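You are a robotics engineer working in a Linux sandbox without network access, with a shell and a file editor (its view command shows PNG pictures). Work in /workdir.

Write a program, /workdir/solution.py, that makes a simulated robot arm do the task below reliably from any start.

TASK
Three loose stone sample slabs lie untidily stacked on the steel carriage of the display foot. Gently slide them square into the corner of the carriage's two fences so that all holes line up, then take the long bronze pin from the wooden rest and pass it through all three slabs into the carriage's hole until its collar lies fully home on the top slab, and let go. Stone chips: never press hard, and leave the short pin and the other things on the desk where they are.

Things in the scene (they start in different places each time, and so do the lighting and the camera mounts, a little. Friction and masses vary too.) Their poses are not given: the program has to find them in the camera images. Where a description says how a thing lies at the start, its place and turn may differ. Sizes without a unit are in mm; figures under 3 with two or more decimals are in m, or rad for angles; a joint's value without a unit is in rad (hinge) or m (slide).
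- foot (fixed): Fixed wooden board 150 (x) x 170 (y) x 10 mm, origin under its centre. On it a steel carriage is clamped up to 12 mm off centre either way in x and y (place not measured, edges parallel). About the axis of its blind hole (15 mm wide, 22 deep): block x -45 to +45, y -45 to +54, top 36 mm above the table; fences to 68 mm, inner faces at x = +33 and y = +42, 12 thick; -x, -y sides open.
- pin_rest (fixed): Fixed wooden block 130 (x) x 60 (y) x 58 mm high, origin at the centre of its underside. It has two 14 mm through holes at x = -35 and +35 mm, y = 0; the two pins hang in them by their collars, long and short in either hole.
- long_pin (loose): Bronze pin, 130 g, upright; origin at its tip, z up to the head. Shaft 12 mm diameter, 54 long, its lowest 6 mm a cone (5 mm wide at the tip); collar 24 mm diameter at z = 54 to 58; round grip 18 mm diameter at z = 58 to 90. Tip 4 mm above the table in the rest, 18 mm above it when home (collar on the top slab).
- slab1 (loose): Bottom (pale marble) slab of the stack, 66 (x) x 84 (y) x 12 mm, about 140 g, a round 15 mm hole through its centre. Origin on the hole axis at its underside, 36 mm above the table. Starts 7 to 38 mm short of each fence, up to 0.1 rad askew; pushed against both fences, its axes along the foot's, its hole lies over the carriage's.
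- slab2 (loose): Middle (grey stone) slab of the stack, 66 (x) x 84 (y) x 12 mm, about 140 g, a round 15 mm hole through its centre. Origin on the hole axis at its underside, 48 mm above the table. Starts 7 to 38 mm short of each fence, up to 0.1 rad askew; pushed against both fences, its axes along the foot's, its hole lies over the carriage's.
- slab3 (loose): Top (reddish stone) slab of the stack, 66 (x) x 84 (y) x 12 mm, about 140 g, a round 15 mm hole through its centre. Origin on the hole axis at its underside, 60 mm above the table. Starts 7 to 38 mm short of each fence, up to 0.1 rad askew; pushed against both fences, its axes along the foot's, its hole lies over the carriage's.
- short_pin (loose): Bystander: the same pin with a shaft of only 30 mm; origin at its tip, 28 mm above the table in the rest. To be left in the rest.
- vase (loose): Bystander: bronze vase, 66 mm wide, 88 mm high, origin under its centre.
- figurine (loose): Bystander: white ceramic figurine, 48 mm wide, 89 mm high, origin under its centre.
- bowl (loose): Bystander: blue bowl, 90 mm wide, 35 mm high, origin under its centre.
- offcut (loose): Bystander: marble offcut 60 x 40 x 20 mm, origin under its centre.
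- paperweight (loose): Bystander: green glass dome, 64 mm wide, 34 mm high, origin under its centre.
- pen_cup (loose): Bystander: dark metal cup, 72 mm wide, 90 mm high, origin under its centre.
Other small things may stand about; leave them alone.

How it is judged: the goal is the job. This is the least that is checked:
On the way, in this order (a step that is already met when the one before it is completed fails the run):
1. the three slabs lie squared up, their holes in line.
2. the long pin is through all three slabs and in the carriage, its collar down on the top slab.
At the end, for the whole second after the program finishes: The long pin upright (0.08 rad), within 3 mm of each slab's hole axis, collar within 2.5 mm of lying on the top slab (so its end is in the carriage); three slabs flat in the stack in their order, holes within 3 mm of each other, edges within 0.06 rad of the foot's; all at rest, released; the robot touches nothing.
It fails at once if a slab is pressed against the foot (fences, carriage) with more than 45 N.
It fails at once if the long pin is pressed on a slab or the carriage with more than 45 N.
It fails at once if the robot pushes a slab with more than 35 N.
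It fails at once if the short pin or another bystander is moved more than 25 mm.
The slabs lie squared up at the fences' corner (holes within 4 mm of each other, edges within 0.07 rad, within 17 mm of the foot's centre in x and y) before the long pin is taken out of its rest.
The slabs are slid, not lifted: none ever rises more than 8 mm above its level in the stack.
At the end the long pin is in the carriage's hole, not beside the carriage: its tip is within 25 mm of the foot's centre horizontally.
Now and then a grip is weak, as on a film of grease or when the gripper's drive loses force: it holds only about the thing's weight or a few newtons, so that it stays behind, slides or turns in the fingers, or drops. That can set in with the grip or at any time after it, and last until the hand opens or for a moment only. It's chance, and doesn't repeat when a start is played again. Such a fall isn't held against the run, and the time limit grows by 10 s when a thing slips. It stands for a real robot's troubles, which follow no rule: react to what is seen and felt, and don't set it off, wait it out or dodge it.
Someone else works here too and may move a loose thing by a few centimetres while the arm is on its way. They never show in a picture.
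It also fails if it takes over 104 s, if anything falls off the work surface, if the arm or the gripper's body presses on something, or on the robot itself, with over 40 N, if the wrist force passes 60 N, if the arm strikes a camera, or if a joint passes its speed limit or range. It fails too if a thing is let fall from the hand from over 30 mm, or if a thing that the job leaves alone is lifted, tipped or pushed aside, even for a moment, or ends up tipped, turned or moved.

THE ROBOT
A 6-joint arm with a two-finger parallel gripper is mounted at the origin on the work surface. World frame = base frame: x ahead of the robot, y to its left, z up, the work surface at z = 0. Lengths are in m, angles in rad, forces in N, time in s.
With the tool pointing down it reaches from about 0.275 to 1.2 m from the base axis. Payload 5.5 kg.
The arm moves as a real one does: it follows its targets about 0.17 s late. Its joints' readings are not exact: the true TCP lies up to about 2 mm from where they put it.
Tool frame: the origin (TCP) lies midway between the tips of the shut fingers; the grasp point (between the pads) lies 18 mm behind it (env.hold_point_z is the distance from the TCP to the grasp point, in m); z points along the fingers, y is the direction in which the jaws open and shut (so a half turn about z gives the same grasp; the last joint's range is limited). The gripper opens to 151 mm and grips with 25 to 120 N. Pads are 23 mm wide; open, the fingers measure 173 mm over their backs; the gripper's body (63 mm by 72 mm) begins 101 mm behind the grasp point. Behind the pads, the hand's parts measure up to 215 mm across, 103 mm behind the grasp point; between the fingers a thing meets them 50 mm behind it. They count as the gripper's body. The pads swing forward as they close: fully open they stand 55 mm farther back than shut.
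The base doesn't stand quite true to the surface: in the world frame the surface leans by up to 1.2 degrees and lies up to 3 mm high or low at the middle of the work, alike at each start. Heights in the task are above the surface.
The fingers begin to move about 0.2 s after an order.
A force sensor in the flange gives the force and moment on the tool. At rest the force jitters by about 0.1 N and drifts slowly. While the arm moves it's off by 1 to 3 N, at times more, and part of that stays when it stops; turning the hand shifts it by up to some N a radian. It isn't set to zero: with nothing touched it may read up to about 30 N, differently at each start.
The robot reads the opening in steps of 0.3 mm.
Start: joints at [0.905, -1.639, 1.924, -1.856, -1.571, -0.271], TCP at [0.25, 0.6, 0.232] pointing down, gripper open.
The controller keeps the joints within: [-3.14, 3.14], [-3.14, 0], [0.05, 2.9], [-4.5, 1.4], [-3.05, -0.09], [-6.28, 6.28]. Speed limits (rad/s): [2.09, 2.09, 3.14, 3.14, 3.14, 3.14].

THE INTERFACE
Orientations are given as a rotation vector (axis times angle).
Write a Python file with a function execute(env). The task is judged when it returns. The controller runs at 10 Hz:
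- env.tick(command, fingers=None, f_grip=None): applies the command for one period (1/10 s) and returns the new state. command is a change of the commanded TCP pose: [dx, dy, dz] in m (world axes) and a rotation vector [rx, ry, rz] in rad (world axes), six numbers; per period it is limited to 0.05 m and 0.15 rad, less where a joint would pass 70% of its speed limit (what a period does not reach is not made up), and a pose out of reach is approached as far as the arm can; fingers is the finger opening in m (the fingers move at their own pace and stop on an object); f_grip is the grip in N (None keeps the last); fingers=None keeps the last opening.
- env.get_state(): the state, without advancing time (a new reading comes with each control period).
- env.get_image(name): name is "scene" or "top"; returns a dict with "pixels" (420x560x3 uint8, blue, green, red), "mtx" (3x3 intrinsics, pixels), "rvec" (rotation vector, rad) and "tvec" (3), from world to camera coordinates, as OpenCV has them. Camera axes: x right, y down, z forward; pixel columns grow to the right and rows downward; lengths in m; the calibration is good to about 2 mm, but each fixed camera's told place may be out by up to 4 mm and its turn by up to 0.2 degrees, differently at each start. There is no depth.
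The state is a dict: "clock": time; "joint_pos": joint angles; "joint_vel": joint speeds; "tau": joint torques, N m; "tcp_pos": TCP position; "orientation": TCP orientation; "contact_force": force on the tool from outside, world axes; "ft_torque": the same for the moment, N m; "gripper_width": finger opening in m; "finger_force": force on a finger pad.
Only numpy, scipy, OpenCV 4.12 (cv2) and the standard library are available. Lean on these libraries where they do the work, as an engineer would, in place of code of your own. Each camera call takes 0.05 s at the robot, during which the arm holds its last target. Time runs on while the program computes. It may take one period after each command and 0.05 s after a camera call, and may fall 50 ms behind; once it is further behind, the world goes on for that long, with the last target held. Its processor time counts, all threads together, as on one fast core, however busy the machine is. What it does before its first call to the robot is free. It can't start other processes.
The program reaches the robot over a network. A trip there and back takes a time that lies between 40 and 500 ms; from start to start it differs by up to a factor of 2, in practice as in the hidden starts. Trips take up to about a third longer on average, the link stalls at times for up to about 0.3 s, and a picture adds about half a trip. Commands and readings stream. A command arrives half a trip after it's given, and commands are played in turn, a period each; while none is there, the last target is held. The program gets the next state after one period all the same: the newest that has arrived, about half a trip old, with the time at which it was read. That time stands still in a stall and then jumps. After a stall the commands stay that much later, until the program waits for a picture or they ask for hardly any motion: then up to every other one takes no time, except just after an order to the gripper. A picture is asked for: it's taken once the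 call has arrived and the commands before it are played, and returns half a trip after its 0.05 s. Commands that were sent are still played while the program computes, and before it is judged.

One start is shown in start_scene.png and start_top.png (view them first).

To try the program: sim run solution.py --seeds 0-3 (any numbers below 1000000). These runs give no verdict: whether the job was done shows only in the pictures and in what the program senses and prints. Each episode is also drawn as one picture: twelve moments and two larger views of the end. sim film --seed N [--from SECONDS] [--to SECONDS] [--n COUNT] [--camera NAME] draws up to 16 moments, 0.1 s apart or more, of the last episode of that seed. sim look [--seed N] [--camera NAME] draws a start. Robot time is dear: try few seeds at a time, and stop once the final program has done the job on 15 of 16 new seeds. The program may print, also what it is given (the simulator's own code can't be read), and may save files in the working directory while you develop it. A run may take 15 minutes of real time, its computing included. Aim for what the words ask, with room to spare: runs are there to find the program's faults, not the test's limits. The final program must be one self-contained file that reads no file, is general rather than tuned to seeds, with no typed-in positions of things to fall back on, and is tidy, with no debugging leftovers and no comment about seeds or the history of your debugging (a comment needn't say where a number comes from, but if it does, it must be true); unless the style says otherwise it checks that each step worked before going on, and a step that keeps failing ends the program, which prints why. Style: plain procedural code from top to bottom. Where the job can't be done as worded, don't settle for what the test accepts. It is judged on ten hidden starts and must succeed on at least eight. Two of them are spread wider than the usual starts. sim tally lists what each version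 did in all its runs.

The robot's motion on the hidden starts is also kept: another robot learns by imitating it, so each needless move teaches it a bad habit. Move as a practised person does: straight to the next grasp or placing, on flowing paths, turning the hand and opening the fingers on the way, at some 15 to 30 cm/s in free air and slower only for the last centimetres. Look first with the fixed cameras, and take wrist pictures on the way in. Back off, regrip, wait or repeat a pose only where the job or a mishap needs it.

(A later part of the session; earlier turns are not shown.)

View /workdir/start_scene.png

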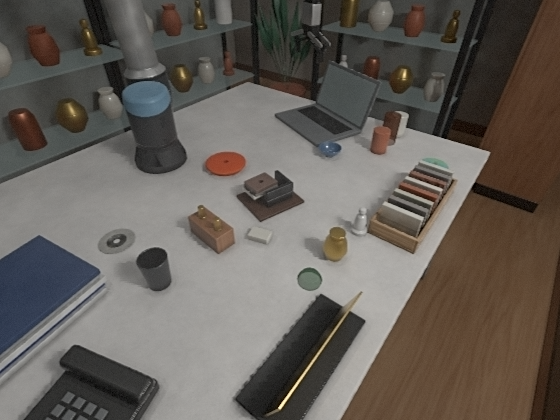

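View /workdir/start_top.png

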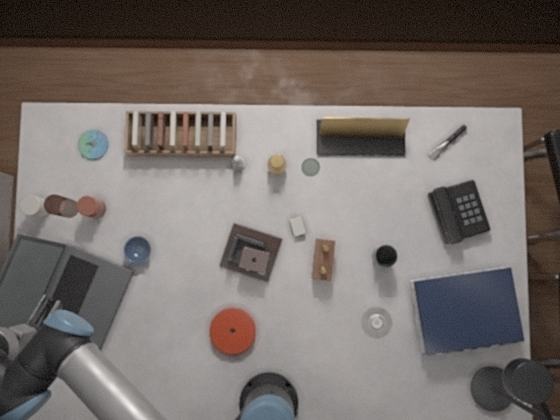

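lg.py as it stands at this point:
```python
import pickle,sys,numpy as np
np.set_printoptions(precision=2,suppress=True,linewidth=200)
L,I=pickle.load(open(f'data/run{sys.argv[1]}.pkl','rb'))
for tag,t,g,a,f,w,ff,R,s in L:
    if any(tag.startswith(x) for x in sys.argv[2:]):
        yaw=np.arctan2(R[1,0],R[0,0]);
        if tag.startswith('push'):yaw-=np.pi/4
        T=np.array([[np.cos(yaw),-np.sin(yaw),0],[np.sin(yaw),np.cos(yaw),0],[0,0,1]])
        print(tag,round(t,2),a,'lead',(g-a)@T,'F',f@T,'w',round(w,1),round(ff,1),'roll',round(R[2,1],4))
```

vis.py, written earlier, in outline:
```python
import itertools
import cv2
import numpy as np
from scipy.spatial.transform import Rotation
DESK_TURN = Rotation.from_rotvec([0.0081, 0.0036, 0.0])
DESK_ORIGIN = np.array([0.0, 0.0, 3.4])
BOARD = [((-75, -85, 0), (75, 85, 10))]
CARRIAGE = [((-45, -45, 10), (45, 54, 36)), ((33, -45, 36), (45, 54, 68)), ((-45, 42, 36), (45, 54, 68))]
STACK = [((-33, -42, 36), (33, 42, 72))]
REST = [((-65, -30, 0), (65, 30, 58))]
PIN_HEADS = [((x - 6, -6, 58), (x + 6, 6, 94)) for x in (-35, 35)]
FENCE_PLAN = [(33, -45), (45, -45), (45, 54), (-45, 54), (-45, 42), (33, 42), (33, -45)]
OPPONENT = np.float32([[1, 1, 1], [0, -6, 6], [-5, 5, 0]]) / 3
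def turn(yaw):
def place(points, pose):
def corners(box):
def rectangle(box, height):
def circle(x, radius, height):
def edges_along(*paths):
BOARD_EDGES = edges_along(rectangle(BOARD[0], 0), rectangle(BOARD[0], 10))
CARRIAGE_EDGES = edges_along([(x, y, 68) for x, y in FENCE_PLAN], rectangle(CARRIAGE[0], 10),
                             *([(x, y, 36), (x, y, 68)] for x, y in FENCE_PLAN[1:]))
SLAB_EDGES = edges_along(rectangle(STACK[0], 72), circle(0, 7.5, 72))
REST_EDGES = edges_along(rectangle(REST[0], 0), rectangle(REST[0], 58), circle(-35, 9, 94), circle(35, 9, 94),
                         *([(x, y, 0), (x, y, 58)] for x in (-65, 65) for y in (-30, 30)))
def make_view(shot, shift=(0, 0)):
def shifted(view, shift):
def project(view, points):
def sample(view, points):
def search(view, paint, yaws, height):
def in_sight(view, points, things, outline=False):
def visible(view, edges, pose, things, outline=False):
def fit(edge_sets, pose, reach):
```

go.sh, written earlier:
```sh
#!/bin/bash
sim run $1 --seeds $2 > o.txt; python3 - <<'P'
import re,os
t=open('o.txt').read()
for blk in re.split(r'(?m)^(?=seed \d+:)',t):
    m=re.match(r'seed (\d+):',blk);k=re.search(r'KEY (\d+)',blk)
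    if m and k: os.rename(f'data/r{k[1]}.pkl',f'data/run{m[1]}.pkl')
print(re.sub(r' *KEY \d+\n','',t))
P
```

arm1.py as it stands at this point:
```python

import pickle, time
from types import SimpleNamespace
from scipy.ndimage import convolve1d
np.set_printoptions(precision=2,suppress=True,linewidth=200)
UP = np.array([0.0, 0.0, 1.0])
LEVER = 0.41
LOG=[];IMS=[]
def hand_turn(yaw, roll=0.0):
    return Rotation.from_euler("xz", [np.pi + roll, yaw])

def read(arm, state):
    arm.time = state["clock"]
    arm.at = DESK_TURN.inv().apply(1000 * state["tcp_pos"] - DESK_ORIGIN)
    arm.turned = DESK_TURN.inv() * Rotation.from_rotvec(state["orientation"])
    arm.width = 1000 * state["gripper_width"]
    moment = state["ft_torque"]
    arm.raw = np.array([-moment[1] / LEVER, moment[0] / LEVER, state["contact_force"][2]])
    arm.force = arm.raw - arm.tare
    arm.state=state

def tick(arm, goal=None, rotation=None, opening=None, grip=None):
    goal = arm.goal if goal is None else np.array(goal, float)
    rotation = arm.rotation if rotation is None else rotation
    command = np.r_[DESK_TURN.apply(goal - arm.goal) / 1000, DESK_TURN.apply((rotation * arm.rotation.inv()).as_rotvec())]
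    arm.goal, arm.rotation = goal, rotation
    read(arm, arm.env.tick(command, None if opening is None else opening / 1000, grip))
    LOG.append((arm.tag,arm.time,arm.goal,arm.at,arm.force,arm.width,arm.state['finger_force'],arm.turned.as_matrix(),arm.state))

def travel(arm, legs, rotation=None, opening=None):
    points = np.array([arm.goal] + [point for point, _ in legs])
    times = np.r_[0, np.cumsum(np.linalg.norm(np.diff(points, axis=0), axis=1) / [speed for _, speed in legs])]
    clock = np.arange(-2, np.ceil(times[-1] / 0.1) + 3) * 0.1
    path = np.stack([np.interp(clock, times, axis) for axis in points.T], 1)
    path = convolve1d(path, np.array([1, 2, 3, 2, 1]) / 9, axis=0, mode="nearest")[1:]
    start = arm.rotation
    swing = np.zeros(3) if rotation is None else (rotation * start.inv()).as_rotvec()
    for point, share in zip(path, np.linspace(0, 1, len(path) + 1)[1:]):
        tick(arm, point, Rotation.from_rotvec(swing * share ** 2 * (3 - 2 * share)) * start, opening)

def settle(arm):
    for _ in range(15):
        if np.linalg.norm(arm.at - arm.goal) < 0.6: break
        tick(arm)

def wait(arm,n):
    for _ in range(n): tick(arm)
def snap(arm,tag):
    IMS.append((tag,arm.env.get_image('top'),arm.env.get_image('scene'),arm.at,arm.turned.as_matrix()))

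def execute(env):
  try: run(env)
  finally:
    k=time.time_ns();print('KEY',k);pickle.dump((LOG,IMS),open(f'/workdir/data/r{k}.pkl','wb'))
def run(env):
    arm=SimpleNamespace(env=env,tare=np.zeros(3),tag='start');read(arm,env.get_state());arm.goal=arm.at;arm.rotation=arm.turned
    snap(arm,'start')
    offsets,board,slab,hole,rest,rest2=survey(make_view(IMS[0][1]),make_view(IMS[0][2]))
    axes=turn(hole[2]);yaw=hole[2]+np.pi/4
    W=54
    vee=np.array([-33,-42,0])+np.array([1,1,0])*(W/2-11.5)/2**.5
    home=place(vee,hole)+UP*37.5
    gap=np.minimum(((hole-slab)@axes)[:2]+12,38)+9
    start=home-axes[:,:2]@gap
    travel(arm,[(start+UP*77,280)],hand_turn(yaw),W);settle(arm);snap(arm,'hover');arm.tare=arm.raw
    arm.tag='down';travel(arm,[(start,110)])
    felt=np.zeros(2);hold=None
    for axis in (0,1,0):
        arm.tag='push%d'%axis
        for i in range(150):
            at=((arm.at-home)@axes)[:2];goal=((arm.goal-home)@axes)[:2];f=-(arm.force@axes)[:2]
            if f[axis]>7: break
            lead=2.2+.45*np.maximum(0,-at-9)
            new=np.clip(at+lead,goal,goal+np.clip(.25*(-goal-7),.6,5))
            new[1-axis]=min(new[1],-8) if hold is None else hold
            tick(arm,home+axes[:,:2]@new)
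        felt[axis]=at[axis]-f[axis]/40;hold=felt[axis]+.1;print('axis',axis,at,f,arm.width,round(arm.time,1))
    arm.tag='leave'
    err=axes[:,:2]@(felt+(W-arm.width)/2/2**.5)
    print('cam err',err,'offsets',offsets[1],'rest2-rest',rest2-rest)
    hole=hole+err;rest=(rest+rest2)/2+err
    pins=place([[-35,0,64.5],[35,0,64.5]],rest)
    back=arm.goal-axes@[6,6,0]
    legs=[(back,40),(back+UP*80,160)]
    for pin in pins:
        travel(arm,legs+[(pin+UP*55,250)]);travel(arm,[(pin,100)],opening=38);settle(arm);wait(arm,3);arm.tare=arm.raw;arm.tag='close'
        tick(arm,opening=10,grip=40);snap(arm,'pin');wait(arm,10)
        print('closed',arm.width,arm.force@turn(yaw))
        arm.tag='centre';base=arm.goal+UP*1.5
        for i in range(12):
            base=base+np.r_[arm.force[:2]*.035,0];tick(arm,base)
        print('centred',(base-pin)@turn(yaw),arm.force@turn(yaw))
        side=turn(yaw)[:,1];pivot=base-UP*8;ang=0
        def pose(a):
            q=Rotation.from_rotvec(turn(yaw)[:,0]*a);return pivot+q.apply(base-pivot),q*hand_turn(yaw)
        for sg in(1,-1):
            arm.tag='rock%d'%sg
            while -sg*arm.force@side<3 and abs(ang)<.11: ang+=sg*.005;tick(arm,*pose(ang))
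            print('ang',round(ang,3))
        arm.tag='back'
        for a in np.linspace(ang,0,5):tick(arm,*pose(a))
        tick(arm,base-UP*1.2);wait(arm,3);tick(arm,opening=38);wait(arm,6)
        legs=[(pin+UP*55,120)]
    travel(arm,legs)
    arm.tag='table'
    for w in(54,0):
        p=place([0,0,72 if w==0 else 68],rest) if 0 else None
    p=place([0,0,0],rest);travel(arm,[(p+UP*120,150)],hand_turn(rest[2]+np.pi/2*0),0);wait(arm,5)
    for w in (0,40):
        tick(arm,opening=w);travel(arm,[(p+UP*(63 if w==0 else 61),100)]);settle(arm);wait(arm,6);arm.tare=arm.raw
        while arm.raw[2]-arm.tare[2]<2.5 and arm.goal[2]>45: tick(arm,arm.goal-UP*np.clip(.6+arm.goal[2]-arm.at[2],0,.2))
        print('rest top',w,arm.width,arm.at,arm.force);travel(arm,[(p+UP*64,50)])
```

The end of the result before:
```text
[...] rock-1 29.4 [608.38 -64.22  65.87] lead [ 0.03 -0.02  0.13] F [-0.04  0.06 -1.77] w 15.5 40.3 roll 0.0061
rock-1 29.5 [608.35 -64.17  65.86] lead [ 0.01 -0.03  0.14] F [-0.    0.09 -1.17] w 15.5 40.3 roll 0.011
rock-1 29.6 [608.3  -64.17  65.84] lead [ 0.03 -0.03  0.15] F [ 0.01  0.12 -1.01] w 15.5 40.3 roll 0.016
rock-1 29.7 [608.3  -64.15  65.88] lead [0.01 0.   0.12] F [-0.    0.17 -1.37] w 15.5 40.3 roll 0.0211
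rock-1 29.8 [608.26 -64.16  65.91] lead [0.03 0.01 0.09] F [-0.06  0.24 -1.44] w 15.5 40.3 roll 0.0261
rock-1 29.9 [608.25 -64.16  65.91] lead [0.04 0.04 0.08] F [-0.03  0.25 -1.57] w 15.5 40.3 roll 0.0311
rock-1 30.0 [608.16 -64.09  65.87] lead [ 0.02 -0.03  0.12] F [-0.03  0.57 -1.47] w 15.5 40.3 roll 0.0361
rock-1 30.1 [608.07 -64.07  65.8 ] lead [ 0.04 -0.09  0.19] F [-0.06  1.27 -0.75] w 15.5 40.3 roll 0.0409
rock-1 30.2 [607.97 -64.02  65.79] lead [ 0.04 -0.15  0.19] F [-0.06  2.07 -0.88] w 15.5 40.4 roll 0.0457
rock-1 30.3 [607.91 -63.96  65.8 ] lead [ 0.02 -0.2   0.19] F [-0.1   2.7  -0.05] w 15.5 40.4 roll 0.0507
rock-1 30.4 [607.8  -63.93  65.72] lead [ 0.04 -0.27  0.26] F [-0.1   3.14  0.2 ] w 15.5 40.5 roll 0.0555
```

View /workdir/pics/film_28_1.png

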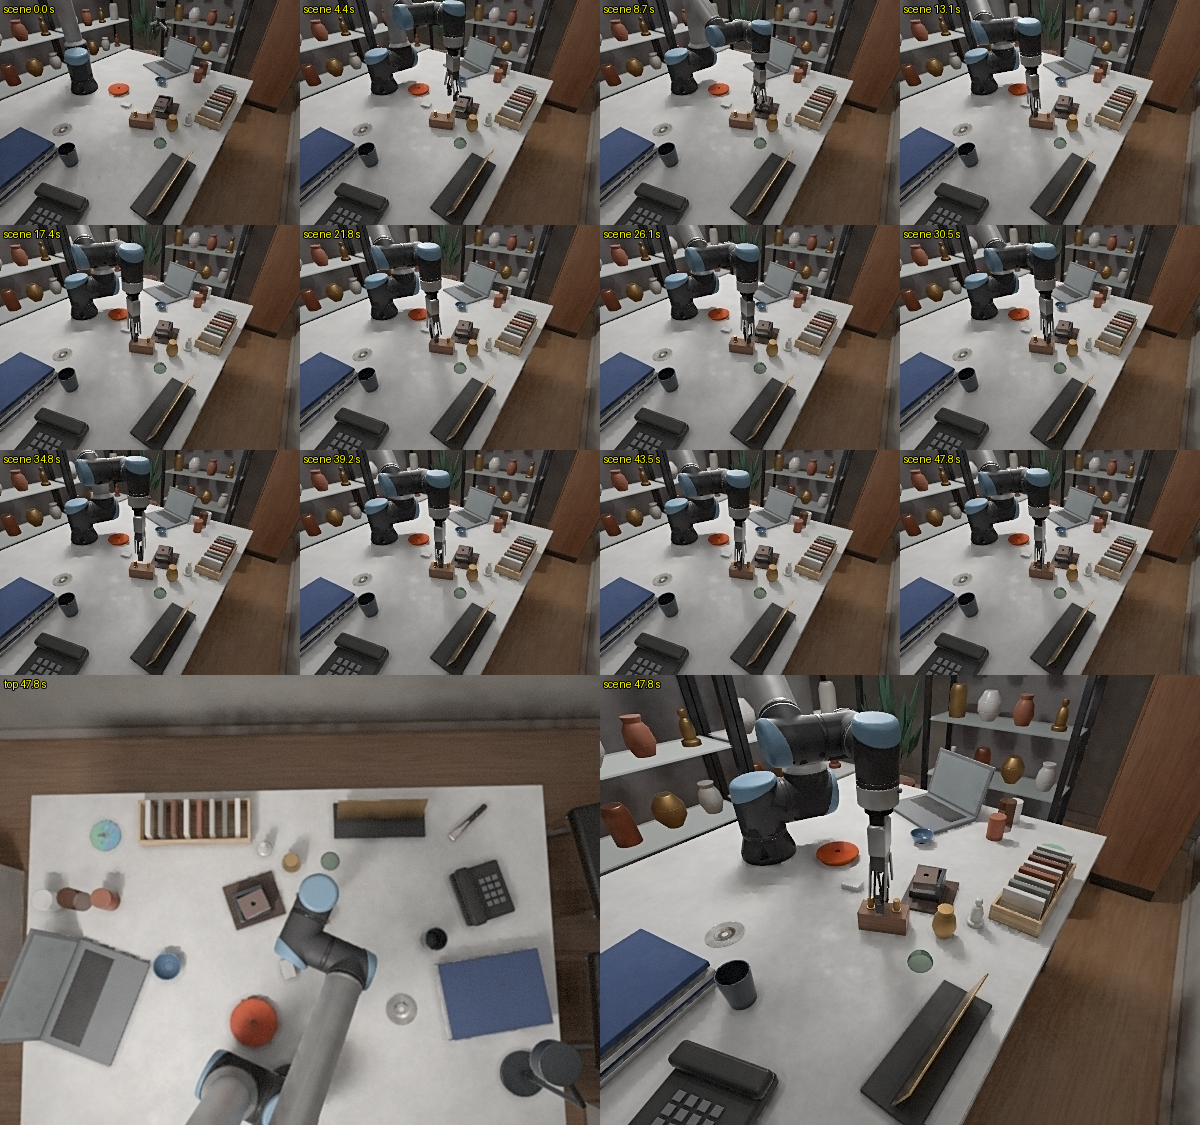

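```bash
cd /workdir; python3 - <<'E'
s=open('arm1.py').read()
s=s[:s.index("    for pin in pins:")].replace('f[axis]>7','f[axis]>9')+'''    for pin in pins:
        travel(arm,legs+[(pin+UP*55,250),(pin,100)],opening=38);settle(arm);arm.tare=arm.raw;arm.tag='close'
        tick(arm,opening=8,grip=25);snap(arm,'pin');wait(arm,2)
        print('closed',arm.width,arm.force@turn(yaw))
        arm.tag='centre';base=arm.goal+UP*1.5
        for i in range(6):
            base=base+np.r_[arm.force[:2]*.035,0];tick(arm,base)
        print('centred',(base-pin)@turn(yaw),arm.force@turn(yaw))
        side=turn(yaw)[:,1];pivot=base-UP*8;ang=0;ends=[]
        def pose(a):
            q=Rotation.from_rotvec(turn(yaw)[:,0]*a);return pivot+q.apply(base-pivot),q*hand_turn(yaw)
        for sg in(1,-1):
            arm.tag='rock%d'%sg
            while -sg*arm.force@side<1.5 and abs(ang)<.11: ang+=sg*.006;tick(arm,*pose(ang))
            ends.append(-arm.turned.as_matrix()[2,1])
        print('ends',np.array(ends)*1000,ends[0]-ends[1])
        arm.tag='back'
        for a in np.linspace(ang,0,4):tick(arm,*pose(a))
        if ends[0]-ends[1]<.09:break
        tick(arm,base-UP*1.2);wait(arm,2);tick(arm,opening=38);wait(arm,4)
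        legs=[(pin+UP*55,120)]
    arm.tag='carry';seat=np.r_[hole[:2],78.5]
    travel(arm,[(base+UP*110,130),(seat+UP*100,220),(seat+UP*75,100)]);settle(arm);snap(arm,'held');arm.tare=arm.raw
    print('w',arm.width)
    arm.tag='ins';xy=arm.goal[:2].copy()
    while arm.force[2]<4 and arm.goal[2]>70:
        h=arm.at[2]-seat[2];lead=.9+.5*max(0,min(abs(h-54)-3,h-4,14))
        xy=xy+.035*arm.force[:2]
        tick(arm,np.r_[xy,np.clip(arm.at[2]-lead,arm.goal[2]-3,arm.goal[2])])
    print('seat',arm.at-seat,arm.force)
    arm.tag='slip';z=arm.at[2]
    while arm.force[2]<32 and arm.at[2]>z-3: tick(arm,arm.goal-UP*.1)
    tick(arm,np.r_[arm.goal[:2],z]);tick(arm,opening=38);wait(arm,4);travel(arm,[(seat+UP*70,150)]);snap(arm,'end')
'''
open('arm2.py','w').write(s)
E
cat vis.py arm2.py > e2.py; ./go.sh e2.py 2-5; python3 lg.py 2 ins slip
cat > im.py <<'E'
import pickle,sys
from vis import *
O=[]
for s in sys.argv[1:]:
    L,I=pickle.load(open(f'data/run{s}.pkl','rb'));r=[]
    hole=survey(make_view(I[0][1]),make_view(I[0][2]))[3];D={i[0]:i for i in I}
    for tag,k in[('hover',2),('pin',1),('pin',2),('held',2),('end',2)]:
        v=make_view(D[tag][k]);c=project(v,np.r_[hole[:2],85]).astype(int);h=36
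        r.append(cv2.resize(D[tag][k]['pixels'][c[1]-h:c[1]+h,c[0]-h:c[0]+h],(380,380),interpolation=cv2.INTER_CUBIC))
    O.append(np.hstack(r))
cv2.imwrite('z.png',np.vstack(O))
E
python3 im.py 2 3 4 5
```

View /workdir/z.png

```text
seed 2: ran (36.93 s, 0.38 s of it while the program computed)
  peaks (forces smoothed over 0.04 s; joint_speed as a share of its limit): {'wrist_N': 34.27, 'joint_speed': 0.37}
  printed:
    axis 0 [-8.44 -8.89] [9.37 7.04] 54.096 8.3
    axis 1 [-8.67 -6.28] [3.29 9.13] 54.096 9.2
    axis 0 [-7.79 -6.76] [10.78  4.17] 54.096 9.7
    cam err [-8.43 -6.11  0.  ] offsets [-3.36  0.43  0.  ] rest2-rest [-1.    0.63 -0.01]
    closed 16.56 [-1.    0.5   3.41]
    centred [-0.06  0.03  1.5 ] [-0.   -0.01 -1.28]
    ends [ 13.86 -55.25] 0.06910791393386756
    w 16.284
    seat [0.01 0.02 0.18] [-1.09  1.    4.25]
seed 3: ran (39.49 s, 0.37 s of it while the program computed)
  peaks (forces smoothed over 0.04 s; joint_speed as a share of its limit): {'wrist_N': 37.93, 'joint_speed': 0.31}
  printed:
    axis 0 [-6.91 -8.27] [10.09  1.66] 54.096 8.6
    axis 1 [-7.08 -4.36] [2.1  9.07] 54.096 9.9
    axis 0 [-6.28 -4.99] [10.36  4.35] 54.096 10.4
    cam err [-5.64 -5.72  0.  ] offsets [0.2  0.67 0.  ] rest2-rest [ 0.22 -0.94  0.01]
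    closed 16.284 [-1.45  2.2   4.97]
    centred [-0.13  0.19  1.5 ] [-0.06 -0.01 -1.88]
    ends [98.16 98.16] 0.0
    w 8.004
    seat [ 0.18 -0.05 -6.94] [-1.98  0.56  5.62]
seed 4: ran (40.72 s, 0.36 s of it while the program computed)
  peaks (forces smoothed over 0.04 s; joint_speed as a share of its limit): {'wrist_N': 20.24, 'joint_speed': 0.35}
  printed:
    axis 0 [-3.6  -8.92] [11.74  5.71] 54.096 9.2
    axis 1 [-3.67 -8.46] [5.84 9.33] 54.096 9.6
    axis 0 [-3.41 -8.93] [9.76 4.3 ] 54.096 10.0
    cam err [-1.16 -9.41  0.  ] offsets [-0.63  1.73  0.  ] rest2-rest [-1.08  1.45 -0.  ]
    closed 16.56 [-0.69  1.08  3.18]
    centred [-0.05  0.09  1.5 ] [-0.01 -0.02 -1.51]
    ends [ 36.51 -90.18] 0.12668231924333234
    closed 16.284 [-0.5   0.63  3.12]
    centred [-0.04  0.04  1.5 ] [ 0.02 -0.05 -1.69]
    ends [ 24.11 -41.56] 0.0656716583644455
    w 16.284
    seat [-0.   -1.53 12.12] [-0.27 -0.39  6.14]
seed 5: ran (49.61 s, 0.37 s of it while the program computed)
  peaks (forces smoothed over 0.04 s; joint_speed as a share of its limit): {'wrist_N': 37.79, 'joint_speed': 0.3}
  printed:
    axis 0 [-2.8  -8.08] [9.77 1.6 ] 54.096 8.8
    axis 1 [-2.88 -1.4 ] [ 0.19 10.14] 54.096 10.5
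    axis 0 [-1.74 -1.97] [10.45  5.64] 54.096 11.1
    cam err [-2.27 -1.36  0.  ] offsets [-0.18 -0.78  0.  ] rest2-rest [ 1.9  -0.66  0.  ]
    closed 16.56 [-0.61  1.32  4.09]
    centred [-0.05  0.06  1.5 ] [ 0.02 -0.41 -1.43]
    ends [ 13.77 -97.51] 0.11128039031841551
    closed 16.56 [-0.52  1.29  3.72]
    centred [-0.04  0.08  1.5 ] [-0.04  0.02 -1.27]
    ends [ 19.69 -97.17] 0.1168666817511962
    w 38.087999999999994
    seat [-0.29  0.09 -7.89] [-0.14  0.03 -0.18]
seed 2 drawn, picture: /workdir/pics/film_32_2.png
seed 3 drawn, picture: /workdir/pics/film_32_3.png
seed 4 drawn, picture: /workdir/pics/film_32_4.png
seed 5 drawn, picture: /workdir/pics/film_32_5.png
4 run

ins 22.23 [ 520.38 -211.71  153.41] lead [-0.02 -0.1  -2.91] F [ 0.    0.02 -0.17] w 16.3 24.9 roll -0.0002
ins 22.33 [ 520.4  -211.73  153.15] lead [-0.03 -0.08 -5.65] F [0.01 0.03 0.08] w 16.3 24.9 roll -0.0002
ins 22.43 [ 520.44 -211.73  151.65] lead [-0.05 -0.05 -6.4 ] F [-0.    0.02 -0.25] w 16.3 24.9 roll -0.0002
ins 22.53 [ 520.4  -211.76  149.34] lead [-0.01 -0.05 -5.59] F [-0.01  0.03 -0.74] w 16.3 24.9 roll -0.0002
ins 22.63 [ 520.37 -211.73  146.99] lead [-0.   -0.1  -5.47] F [ 0.02  0.03 -0.5 ] w 16.3 24.9 roll -0.0003
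ins 22.73 [ 520.39 -211.71  144.98] lead [-0.03 -0.09 -4.64] F [0.01 0.02 0.22] w 16.3 24.9 roll -0.0003
ins 22.83 [ 520.36 -211.71  142.99] lead [-0.01 -0.11 -3.65] F [ 0.01  0.02 -0.43] w 16.3 24.9 roll -0.0003
ins 22.93 [ 520.36 -211.71  141.4 ] lead [-0.01 -0.11 -3.06] F [ 0.03 -0.01  0.03] w 16.3 24.9 roll -0.0003
ins 23.03 [ 520.35 -211.7   140.12] lead [-0.   -0.13 -2.57] F [ 0.01 -0.01  0.17] w 16.3 24.9 roll -0.0004
ins 23.13 [ 520.37 -211.75  139.06] lead [ 0.01 -0.08 -2.15] F [ 0.   -0.01  0.47] w 16.3 24.9 roll -0.0002
ins 23.23 [ 520.38 -211.72  138.16] lead [-0.01 -0.09 -1.78] F [-0.02 -0.01  0.26] w 16.3 24.9 roll -0.0002
ins 23.33 [ 520.36 -211.73  137.39] lead [ 0.01 -0.1  -1.46] F [-0.01 -0.01  0.33] w 16.3 24.9 roll -0.0003
ins 23.43 [ 520.36 -211.71  136.72] lead [-0.01 -0.12 -1.18] F [ 0.   -0.02  0.01] w 16.3 24.9 roll -0.0003
ins 23.53 [ 520.34 -211.68  136.16] lead [-0.01 -0.15 -0.95] F [ 0.   -0.    0.26] w 16.3 24.9 roll -0.0004
ins 23.63 [ 520.39 -211.68  135.79] lead [-0.05 -0.12 -0.86] F [ 0.02 -0.01  0.22] w 16.3 24.9 roll -0.0003
ins 23.73 [ 520.38 -211.71  135.4 ] lead [-0.03 -0.1  -0.66] F [-0.    0.01  0.15] w 16.3 24.9 roll -0.0003
ins 23.83 [ 520.38 -211.74  135.1 ] lead [ 0.   -0.08 -0.6 ] F [ 0.01 -0.03  0.47] w 16.3 24.9 roll -0.0003
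ins 23.93 [ 520.37 -211.7   134.8 ] lead [-0.02 -0.12 -0.6 ] F [ 0.02 -0.04  0.45] w 16.3 24.9 roll -0.0003
ins 24.03 [ 520.39 -211.74  134.59] lead [-0.   -0.08 -0.69] F [-0.01 -0.02  0.43] w 16.3 24.9 roll -0.0002
ins 24.13 [ 520.37 -211.73  134.29] lead [-0.   -0.09 -0.6 ] F [-0.02 -0.03  0.74] w 16.3 24.9 roll -0.0003
ins 24.23 [ 520.41 -211.75  134.06] lead [-0.02 -0.06 -0.66] F [ 0.   -0.04  0.62] w 16.3 24.9 roll -0.0002
ins 24.33 [ 520.35 -211.71  133.75] lead [-0.   -0.13 -0.59] F [ 0.01 -0.02  0.64] w 16.3 24.9 roll -0.0003
ins 24.43 [ 520.36 -211.72  133.53] lead [-0.   -0.11 -0.68] F [-0.02  0.    0.44] w 16.3 24.9 roll -0.0002
ins 24.53 [ 520.39 -211.75  133.3 ] lead [-0.   -0.07 -0.67] F [0.01 0.01 0.48] w 16.3 24.9 roll -0.0002
ins 24.63 [ 520.38 -211.71  132.99] lead [-0.02 -0.11 -0.59] F [ 0.02 -0.    0.44] w 16.3 24.9 roll -0.0003
ins 24.73 [ 520.37 -211.73  132.76] lead [-0.01 -0.1  -0.67] F [-0.01 -0.03  0.15] w 16.3 24.9 roll -0.0003
ins 24.83 [ 520.41 -211.74  132.58] lead [-0.02 -0.07 -0.72] F [-0.02 -0.01  0.39] w 16.3 24.9 roll -0.0001
ins 24.93 [ 520.42 -211.71  132.28] lead [-0.05 -0.08 -0.6 ] F [-0.   -0.02  0.44] w 16.3 24.9 roll -0.0002
ins 25.03 [ 520.38 -211.73  132.  ] lead [-0.01 -0.1  -0.62] F [0.01 0.01 0.27] w 16.3 24.9 roll -0.0002
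ins 25.13 [ 520.39 -211.73  131.78] lead [-0.01 -0.09 -0.68] F [0.   0.01 0.4 ] w 16.3 24.9 roll -0.0002
ins 25.23 [ 520.39 -211.73  131.55] lead [-0.01 -0.09 -0.67] F [-0.   -0.    0.03] w 16.3 24.9 roll -0.0002
ins 25.33 [ 520.37 -211.73  131.26] lead [-0.   -0.1  -0.61] F [-0.02  0.03 -0.28] w 16.3 24.9 roll -0.0002
ins 25.43 [ 520.4  -211.71  131.  ] lead [-0.03 -0.1  -0.64] F [-0.01  0.01 -0.28] w 16.3 24.9 roll -0.0003
ins 25.53 [ 520.4  -211.73  130.77] lead [-0.02 -0.08 -0.67] F [ 0.02 -0.01  0.08] w 16.3 24.9 roll -0.0002
ins 25.63 [ 520.35 -211.74  130.51] lead [ 0.02 -0.1  -0.64] F [ 0.02  0.03 -0.05] w 16.3 24.9 roll -0.0002
ins 25.73 [ 520.38 -211.73  130.24] lead [-0.01 -0.09 -0.63] F [ 0.02  0.03 -0.25] w 16.3 24.9 roll -0.0003
ins 25.83 [ 520.38 -211.75  129.98] lead [ 0.   -0.08 -0.64] F [-0.02  0.01 -0.2 ] w 16.3 24.9 roll -0.0003
ins 25.93 [ 520.37 -211.73  129.74] lead [ 0.   -0.1  -0.66] F [-0.01  0.01 -0.06] w 16.3 24.9 roll -0.0003
ins 26.03 [ 520.38 -211.74  129.49] lead [-0.   -0.09 -0.65] F [-0.01  0.04  0.02] w 16.3 24.9 roll -0.0003
ins 26.13 [ 520.41 -211.74  129.26] lead [-0.02 -0.06 -0.67] F [ 0.01  0.03 -0.05] w 16.3 24.9 roll -0.0002
ins 26.23 [ 520.4  -211.73  128.99] lead [-0.02 -0.08 -0.75] F [0.   0.02 0.15] w 16.3 24.9 roll -0.0002
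ins 26.33 [ 520.4  -211.73  128.72] lead [-0.02 -0.08 -0.89] F [ 0.02  0.02 -0.15] w 16.3 24.9 roll -0.0002
ins 26.43 [ 520.4  -211.71  128.46] lead [-0.04 -0.09 -1.03] F [ 0.02  0.04 -0.25] w 16.3 24.9 roll -0.0002
ins 26.53 [ 520.42 -211.7   128.08] lead [-0.06 -0.08 -1.04] F [-0.01  0.03 -0.43] w 16.3 24.9 roll -0.0002
ins 26.63 [ 520.39 -211.71  127.71] lead [-0.03 -0.1  -1.24] F [ 0.03  0.02 -0.44] w 16.3 24.9 roll -0.0002
ins 26.73 [ 520.37 -211.72  127.31] lead [-0.   -0.1  -1.39] F [ 0.02  0.02 -0.39] w 16.3 24.9 roll -0.0003
ins 26.83 [ 520.35 -211.71  126.78] lead [ 0.   -0.11 -1.47] F [0.01 0.01 0.01] w 16.3 24.9 roll -0.0003
ins 26.93 [ 520.37 -211.74  126.3 ] lead [ 0.01 -0.09 -1.79] F [ 0.02  0.04 -0.09] w 16.3 24.9 roll -0.0002
ins 27.03 [ 520.36 -211.73  125.7 ] lead [ 0.01 -0.09 -1.9 ] F [ 0.    0.03 -0.13] w 16.3 24.9 roll -0.0003
ins 27.13 [ 520.37 -211.72  125.08] lead [-0.   -0.09 -2.17] F [ 0.    0.02 -0.41] w 16.3 24.9 roll -0.0002
ins 27.23 [ 520.38 -211.72  124.34] lead [-0.01 -0.09 -2.37] F [-0.01  0.04 -0.3 ] w 16.3 24.9 roll -0.0002
ins 27.33 [ 520.39 -211.71  123.58] lead [-0.03 -0.09 -2.73] F [ 0.02  0.01 -0.32] w 16.3 24.9 roll -0.0002
ins 27.43 [ 520.34 -211.72  122.67] lead [ 0.02 -0.12 -2.95] F [ 0.01  0.02 -0.01] w 16.3 24.9 roll -0.0003
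ins 27.53 [ 520.35 -211.7   121.67] lead [-0.   -0.12 -3.31] F [-0.   -0.   -0.29] w 16.3 24.9 roll -0.0003
ins 27.63 [ 520.37 -211.73  120.62] lead [ 0.   -0.09 -3.77] F [ 0.02  0.03 -0.29] w 16.3 24.9 roll -0.0002
ins 27.73 [ 520.37 -211.74  119.4 ] lead [ 0.01 -0.08 -4.11] F [-0.02  0.01 -0.11] w 16.3 24.9 roll -0.0002
ins 27.83 [ 520.37 -211.68  118.05] lead [-0.03 -0.12 -4.6 ] F [-0.01 -0.   -0.18] w 16.3 24.9 roll -0.0002
ins 27.93 [ 520.36 -211.74  116.56] lead [ 0.01 -0.08 -5.14] F [-0.02  0.02 -0.54] w 16.3 24.9 roll -0.0002
ins 28.03 [ 520.4  -211.72  114.93] lead [-0.03 -0.07 -5.75] F [-0.01  0.02 -0.73] w 16.3 24.9 roll -0.0001
ins 28.13 [ 520.4  -211.73  113.06] lead [-0.02 -0.07 -6.03] F [-0.02  0.03 -0.23] w 16.3 24.9 roll -0.0002
ins 28.23 [ 520.39 -211.7   111.02] lead [-0.03 -0.09 -5.86] F [ 0.01 -0.    0.06] w 16.3 24.9 roll -0.0002
ins 28.33 [ 520.37 -211.7   108.89] lead [-0.02 -0.1  -5.77] F [-0.02  0.01 -0.31] w 16.3 24.9 roll -0.0002
ins 28.43 [ 520.37 -211.73  106.88] lead [-0.01 -0.08 -5.9 ] F [ 0.03 -0.   -0.39] w 16.3 24.9 roll -0.0002
ins 28.53 [ 520.36 -211.73  104.83] lead [ 0.01 -0.09 -5.85] F [-0.01  0.02 -0.37] w 16.3 24.9 roll -0.0003
ins 28.63 [ 520.36 -211.76  102.82] lead [ 0.03 -0.06 -5.89] F [-0.   -0.01 -0.21] w 16.3 24.9 roll -0.0002
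ins 28.73 [ 520.35 -211.72  100.73] lead [ 0.01 -0.11 -5.81] F [-0.01  0.03 -0.15] w 16.3 24.9 roll -0.0002
ins 28.83 [ 520.37 -211.69   98.7 ] lead [-0.03 -0.11 -5.87] F [-0.02 -0.02  0.6 ] w 16.3 24.9 roll -0.0002
ins 28.93 [ 520.36 -211.72   96.64] lead [ 0.   -0.1  -5.84] F [-0.01 -0.01 -0.47] w 16.3 24.9 roll -0.0003
ins 29.03 [ 520.36 -211.76   94.64] lead [ 0.03 -0.06 -5.9 ] F [ 0.02  0.03 -0.79] w 16.3 24.9 roll -0.0002
ins 29.13 [ 520.39 -211.72   92.56] lead [-0.02 -0.08 -4.89] F [ 0.02  0.03 -0.2 ] w 16.3 24.9 roll -0.0003
ins 29.23 [ 520.37 -211.7    90.53] lead [-0.02 -0.11 -3.9 ] F [0.01 0.02 0.24] w 16.3 24.9 roll -0.0003
ins 29.33 [ 520.33 -211.72   88.88] lead [ 0.02 -0.11 -3.27] F [ 0.01  0.02 -0.58] w 16.3 24.9 roll -0.0003
ins 29.43 [ 520.36 -211.73   87.65] lead [ 0.   -0.09 -2.86] F [ 0.   -0.02  0.07] w 16.3 24.9 roll -0.0002
ins 29.53 [ 520.38 -211.76   86.56] lead [ 0.01 -0.05 -2.39] F [ 0.01 -0.03 -0.05] w 16.3 24.9 roll -0.0002
ins 29.63 [ 520.38 -211.71   85.59] lead [-0.02 -0.09 -1.96] F [ 0.02 -0.   -0.29] w 16.3 24.9 roll -0.0002
ins 29.73 [ 520.38 -211.72   84.8 ] lead [-0.02 -0.08 -1.65] F [-0.01  0.02 -0.1 ] w 16.3 24.9 roll -0.0002
ins 29.83 [ 520.36 -211.72   84.12] lead [ 0.   -0.09 -1.38] F [-0.03  0.01 -0.17] w 16.3 24.9 roll -0.0002
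ins 29.93 [ 520.35 -211.67   83.53] lead [-0.02 -0.14 -1.12] F [ 0.01  0.02 -0.69] w 16.3 24.9 roll -0.0003
ins 30.03 [ 520.38 -211.66   83.06] lead [-0.05 -0.12 -0.95] F [-0.01 -0.01 -0.18] w 16.3 24.9 roll -0.0003
ins 30.13 [ 520.34 -211.72   82.67] lead [ 0.01 -0.11 -0.79] F [-0.    0.02 -0.22] w 16.3 24.9 roll -0.0003
ins 30.23 [ 520.34 -211.69   82.31] lead [-0.01 -0.13 -0.63] F [-0.    0.   -0.18] w 16.3 24.9 roll -0.0003
ins 30.33 [ 520.35 -211.68   82.04] lead [-0.02 -0.13 -0.63] F [0.01 0.   0.14] w 16.3 24.9 roll -0.0003
ins 30.43 [ 520.37 -211.68   81.83] lead [-0.04 -0.12 -0.68] F [-0.01  0.01 -0.04] w 16.3 24.9 roll -0.0002
ins 30.53 [ 520.36 -211.7    81.55] lead [-0.01 -0.11 -0.63] F [ 0.01  0.01 -0.38] w 16.3 24.9 roll -0.0003
ins 30.63 [ 520.39 -211.72   81.3 ] lead [-0.02 -0.08 -0.64] F [ 0.01  0.   -0.27] w 16.3 24.9 roll -0.0002
ins 30.73 [ 520.37 -211.66   81.08] lead [-0.04 -0.13 -0.68] F [-0.02  0.01 -0.26] w 16.3 24.9 roll -0.0002
ins 30.83 [ 520.36 -211.69   80.79] lead [-0.02 -0.11 -0.61] F [-0.    0.03 -0.47] w 16.3 24.9 roll -0.0003
ins 30.93 [ 520.39 -211.71   80.58] lead [-0.03 -0.08 -0.69] F [-0.    0.01 -0.18] w 16.3 24.9 roll -0.0002
ins 31.03 [ 520.38 -211.7    80.3 ] lead [-0.03 -0.09 -0.62] F [ 0.01  0.02 -0.31] w 16.3 24.9 roll -0.0003
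ins 31.13 [ 520.38 -211.72   80.09] lead [-0.01 -0.08 -0.68] F [ 0.02  0.03 -0.28] w 16.3 24.9 roll -0.0002
ins 31.23 [ 520.35 -211.68   79.78] lead [-0.01 -0.13 -0.59] F [ 0.03  0.01 -0.5 ] w 16.3 24.9 roll -0.0003
ins 31.33 [ 520.36 -211.7    79.55] lead [-0.01 -0.11 -0.67] F [ 0.02  0.02 -0.5 ] w 16.3 24.9 roll -0.0002
ins 31.43 [ 520.35 -211.7    79.3 ] lead [ 0.   -0.11 -0.65] F [-0.   -0.01 -0.29] w 16.3 24.9 roll -0.0003
ins 31.53 [ 520.33 -211.68   79.02] lead [-0.   -0.13 -0.62] F [ 0.    0.03 -0.46] w 16.3 24.9 roll -0.0003
ins 31.63 [ 520.33 -211.72   78.78] lead [ 0.03 -0.11 -0.66] F [-0.02  0.03 -0.78] w 16.3 24.9 roll -0.0003
ins 31.73 [ 520.44 -211.79   78.68] lead [-0.01  0.02 -0.8 ] F [-0.14  1.48  4.25] w 16.3 25.5 roll -0.0
slip 31.83 [ 520.6  -211.86   78.65] lead [-0.08  0.18 -0.87] F [-0.3   2.75  7.67] w 16.3 25.9 roll 0.0004
slip 31.93 [ 520.64 -211.9    78.48] lead [-0.09  0.24 -0.81] F [-0.41  3.87 10.86] w 16.3 26.3 roll 0.0004
slip 32.03 [ 520.76 -211.99   78.49] lead [-0.12  0.38 -0.91] F [-0.52  4.7  13.16] w 16.3 26.6 roll 0.0008
slip 32.13 [ 520.84 -212.05   78.49] lead [-0.14  0.48 -1.01] F [-0.57  5.35 14.76] w 16.3 26.8 roll 0.001
slip 32.23 [ 520.9  -212.07   78.45] lead [-0.16  0.53 -1.07] F [-0.63  5.9  16.37] w 16.3 27.0 roll 0.0011
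slip 32.33 [ 520.95 -212.1    78.41] lead [-0.18  0.59 -1.14] F [-0.7   6.38 17.73] w 16.3 27.1 roll 0.0012
slip 32.43 [ 521.01 -212.16   78.39] lead [-0.18  0.67 -1.22] F [-0.74  6.83 19.11] w 16.3 27.3 roll 0.0013
slip 32.53 [ 521.04 -212.19   78.35] lead [-0.19  0.72 -1.27] F [-0.81  7.33 20.46] w 16.3 27.5 roll 0.0014
slip 32.63 [ 521.08 -212.22   78.34] lead [-0.2   0.77 -1.37] F [-0.85  7.78 22.19] w 16.3 27.6 roll 0.0016
slip 32.73 [ 521.15 -212.25   78.34] lead [-0.23  0.84 -1.46] F [-0.91  8.25 23.41] w 16.3 27.8 roll 0.0017
slip 32.83 [ 521.18 -212.28   78.31] lead [-0.23  0.88 -1.53] F [-0.95  8.69 24.94] w 16.3 28.0 roll 0.0018
slip 32.93 [ 521.24 -212.32   78.27] lead [-0.25  0.95 -1.6 ] F [-1.01  9.18 26.07] w 16.3 28.2 roll 0.0019
slip 33.03 [ 521.26 -212.37   78.2 ] lead [-0.23  1.   -1.63] F [-0.99  8.44 25.61] w 16.3 28.2 roll 0.0021
slip 33.13 [ 521.29 -212.4    78.14] lead [-0.23  1.04 -1.66] F [-1.04  8.95 27.04] w 16.3 28.4 roll 0.0021
slip 33.23 [ 521.35 -212.47   78.15] lead [-0.23  1.14 -1.78] F [-1.08  9.43 28.37] w 16.3 28.6 roll 0.0023
slip 33.33 [ 521.41 -212.44   78.11] lead [-0.3   1.16 -1.83] F [-1.14  9.88 29.98] w 16.3 28.7 roll 0.0024
slip 33.43 [ 521.45 -212.47   78.06] lead [-0.3   1.2  -1.88] F [-1.18 10.35 31.23] w 16.3 28.9 roll 0.0025
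slip 33.53 [ 521.45 -212.52   78.01] lead [-0.27  1.24 -1.94] F [-1.15  9.52 30.53] w 16.3 29.0 roll 0.0026
slip 33.63 [ 521.51 -212.59   77.95] lead [-0.27  1.33 -1.98] F [-1.22  9.98 32.16] w 16.3 29.1 roll 0.0027
slip 33.73 [ 521.57 -212.63   77.98] lead [-0.29  1.4   0.7 ] F [-1.23 10.45 33.4 ] w 16.3 29.3 roll 0.0029
slip 33.83 [ 521.55 -212.62   77.97] lead [-0.28  1.38  0.71] F [-1.21 10.   30.95] w 16.3 29.2 roll 0.0028
slip 33.93 [ 521.06 -212.24   78.3 ] lead [-0.17  0.77  0.38] F [-0.82  5.04 12.9 ] w 16.3 26.8 roll 0.0016
slip 34.03 [ 520.62 -211.94   78.47] lead [-0.05  0.25  0.21] F [-0.41  1.19  3.24] w 16.3 25.6 roll 0.0006
slip 34.13 [ 520.52 -211.82   78.56] lead [-0.05  0.1   0.12] F [0.01 0.06 0.63] w 26.8 0.0 roll 0.0002
slip 34.23 [ 520.48 -211.77   78.66] lead [-0.05  0.03  0.02] F [-0.    0.05  0.32] w 37.8 0.0 roll 0.0001
slip 34.33 [ 520.44 -211.71   78.64] lead [-0.07 -0.04  1.71] F [0.01 0.03 0.39] w 38.1 0.0 roll -0.0001
slip 34.43 [ 520.44 -211.74   78.78] lead [-0.04 -0.02  6.57] F [0.03 0.04 0.35] w 38.1 0.0 roll -0.0
slip 34.53 [ 520.37 -211.73   79.61] lead [ 0.   -0.07 15.73] F [0.02 0.02 0.07] w 38.1 0.0 roll -0.0002
slip 34.63 [ 520.32 -211.68   82.46] lead [ 0.01 -0.15 26.21] F [ 0.04  0.03 -0.63] w 38.1 0.0 roll -0.0004
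slip 34.73 [ 520.31 -211.72   88.79] lead [ 0.03 -0.14 34.31] F [ 0.    0.04 -0.83] w 38.1 0.0 roll -0.0005
slip 34.83 [ 520.41 -211.77   98.74] lead [-0.   -0.04 36.55] F [0.   0.   0.32] w 38.1 0.0 roll -0.0005
slip 34.93 [ 520.56 -211.89  111.12] lead [-0.03  0.15 32.44] F [0.06 0.01 0.27] w 38.1 0.0 roll -0.0002
slip 35.03 [ 520.66 -211.98  123.71] lead [-0.06  0.28 23.7 ] F [0.01 0.04 0.25] w 38.1 0.0 roll 0.0001
slip 35.13 [ 520.71 -212.    134.32] lead [-0.08  0.33 14.18] F [0.01 0.02 0.34] w 38.1 0.0 roll 0.0003
```

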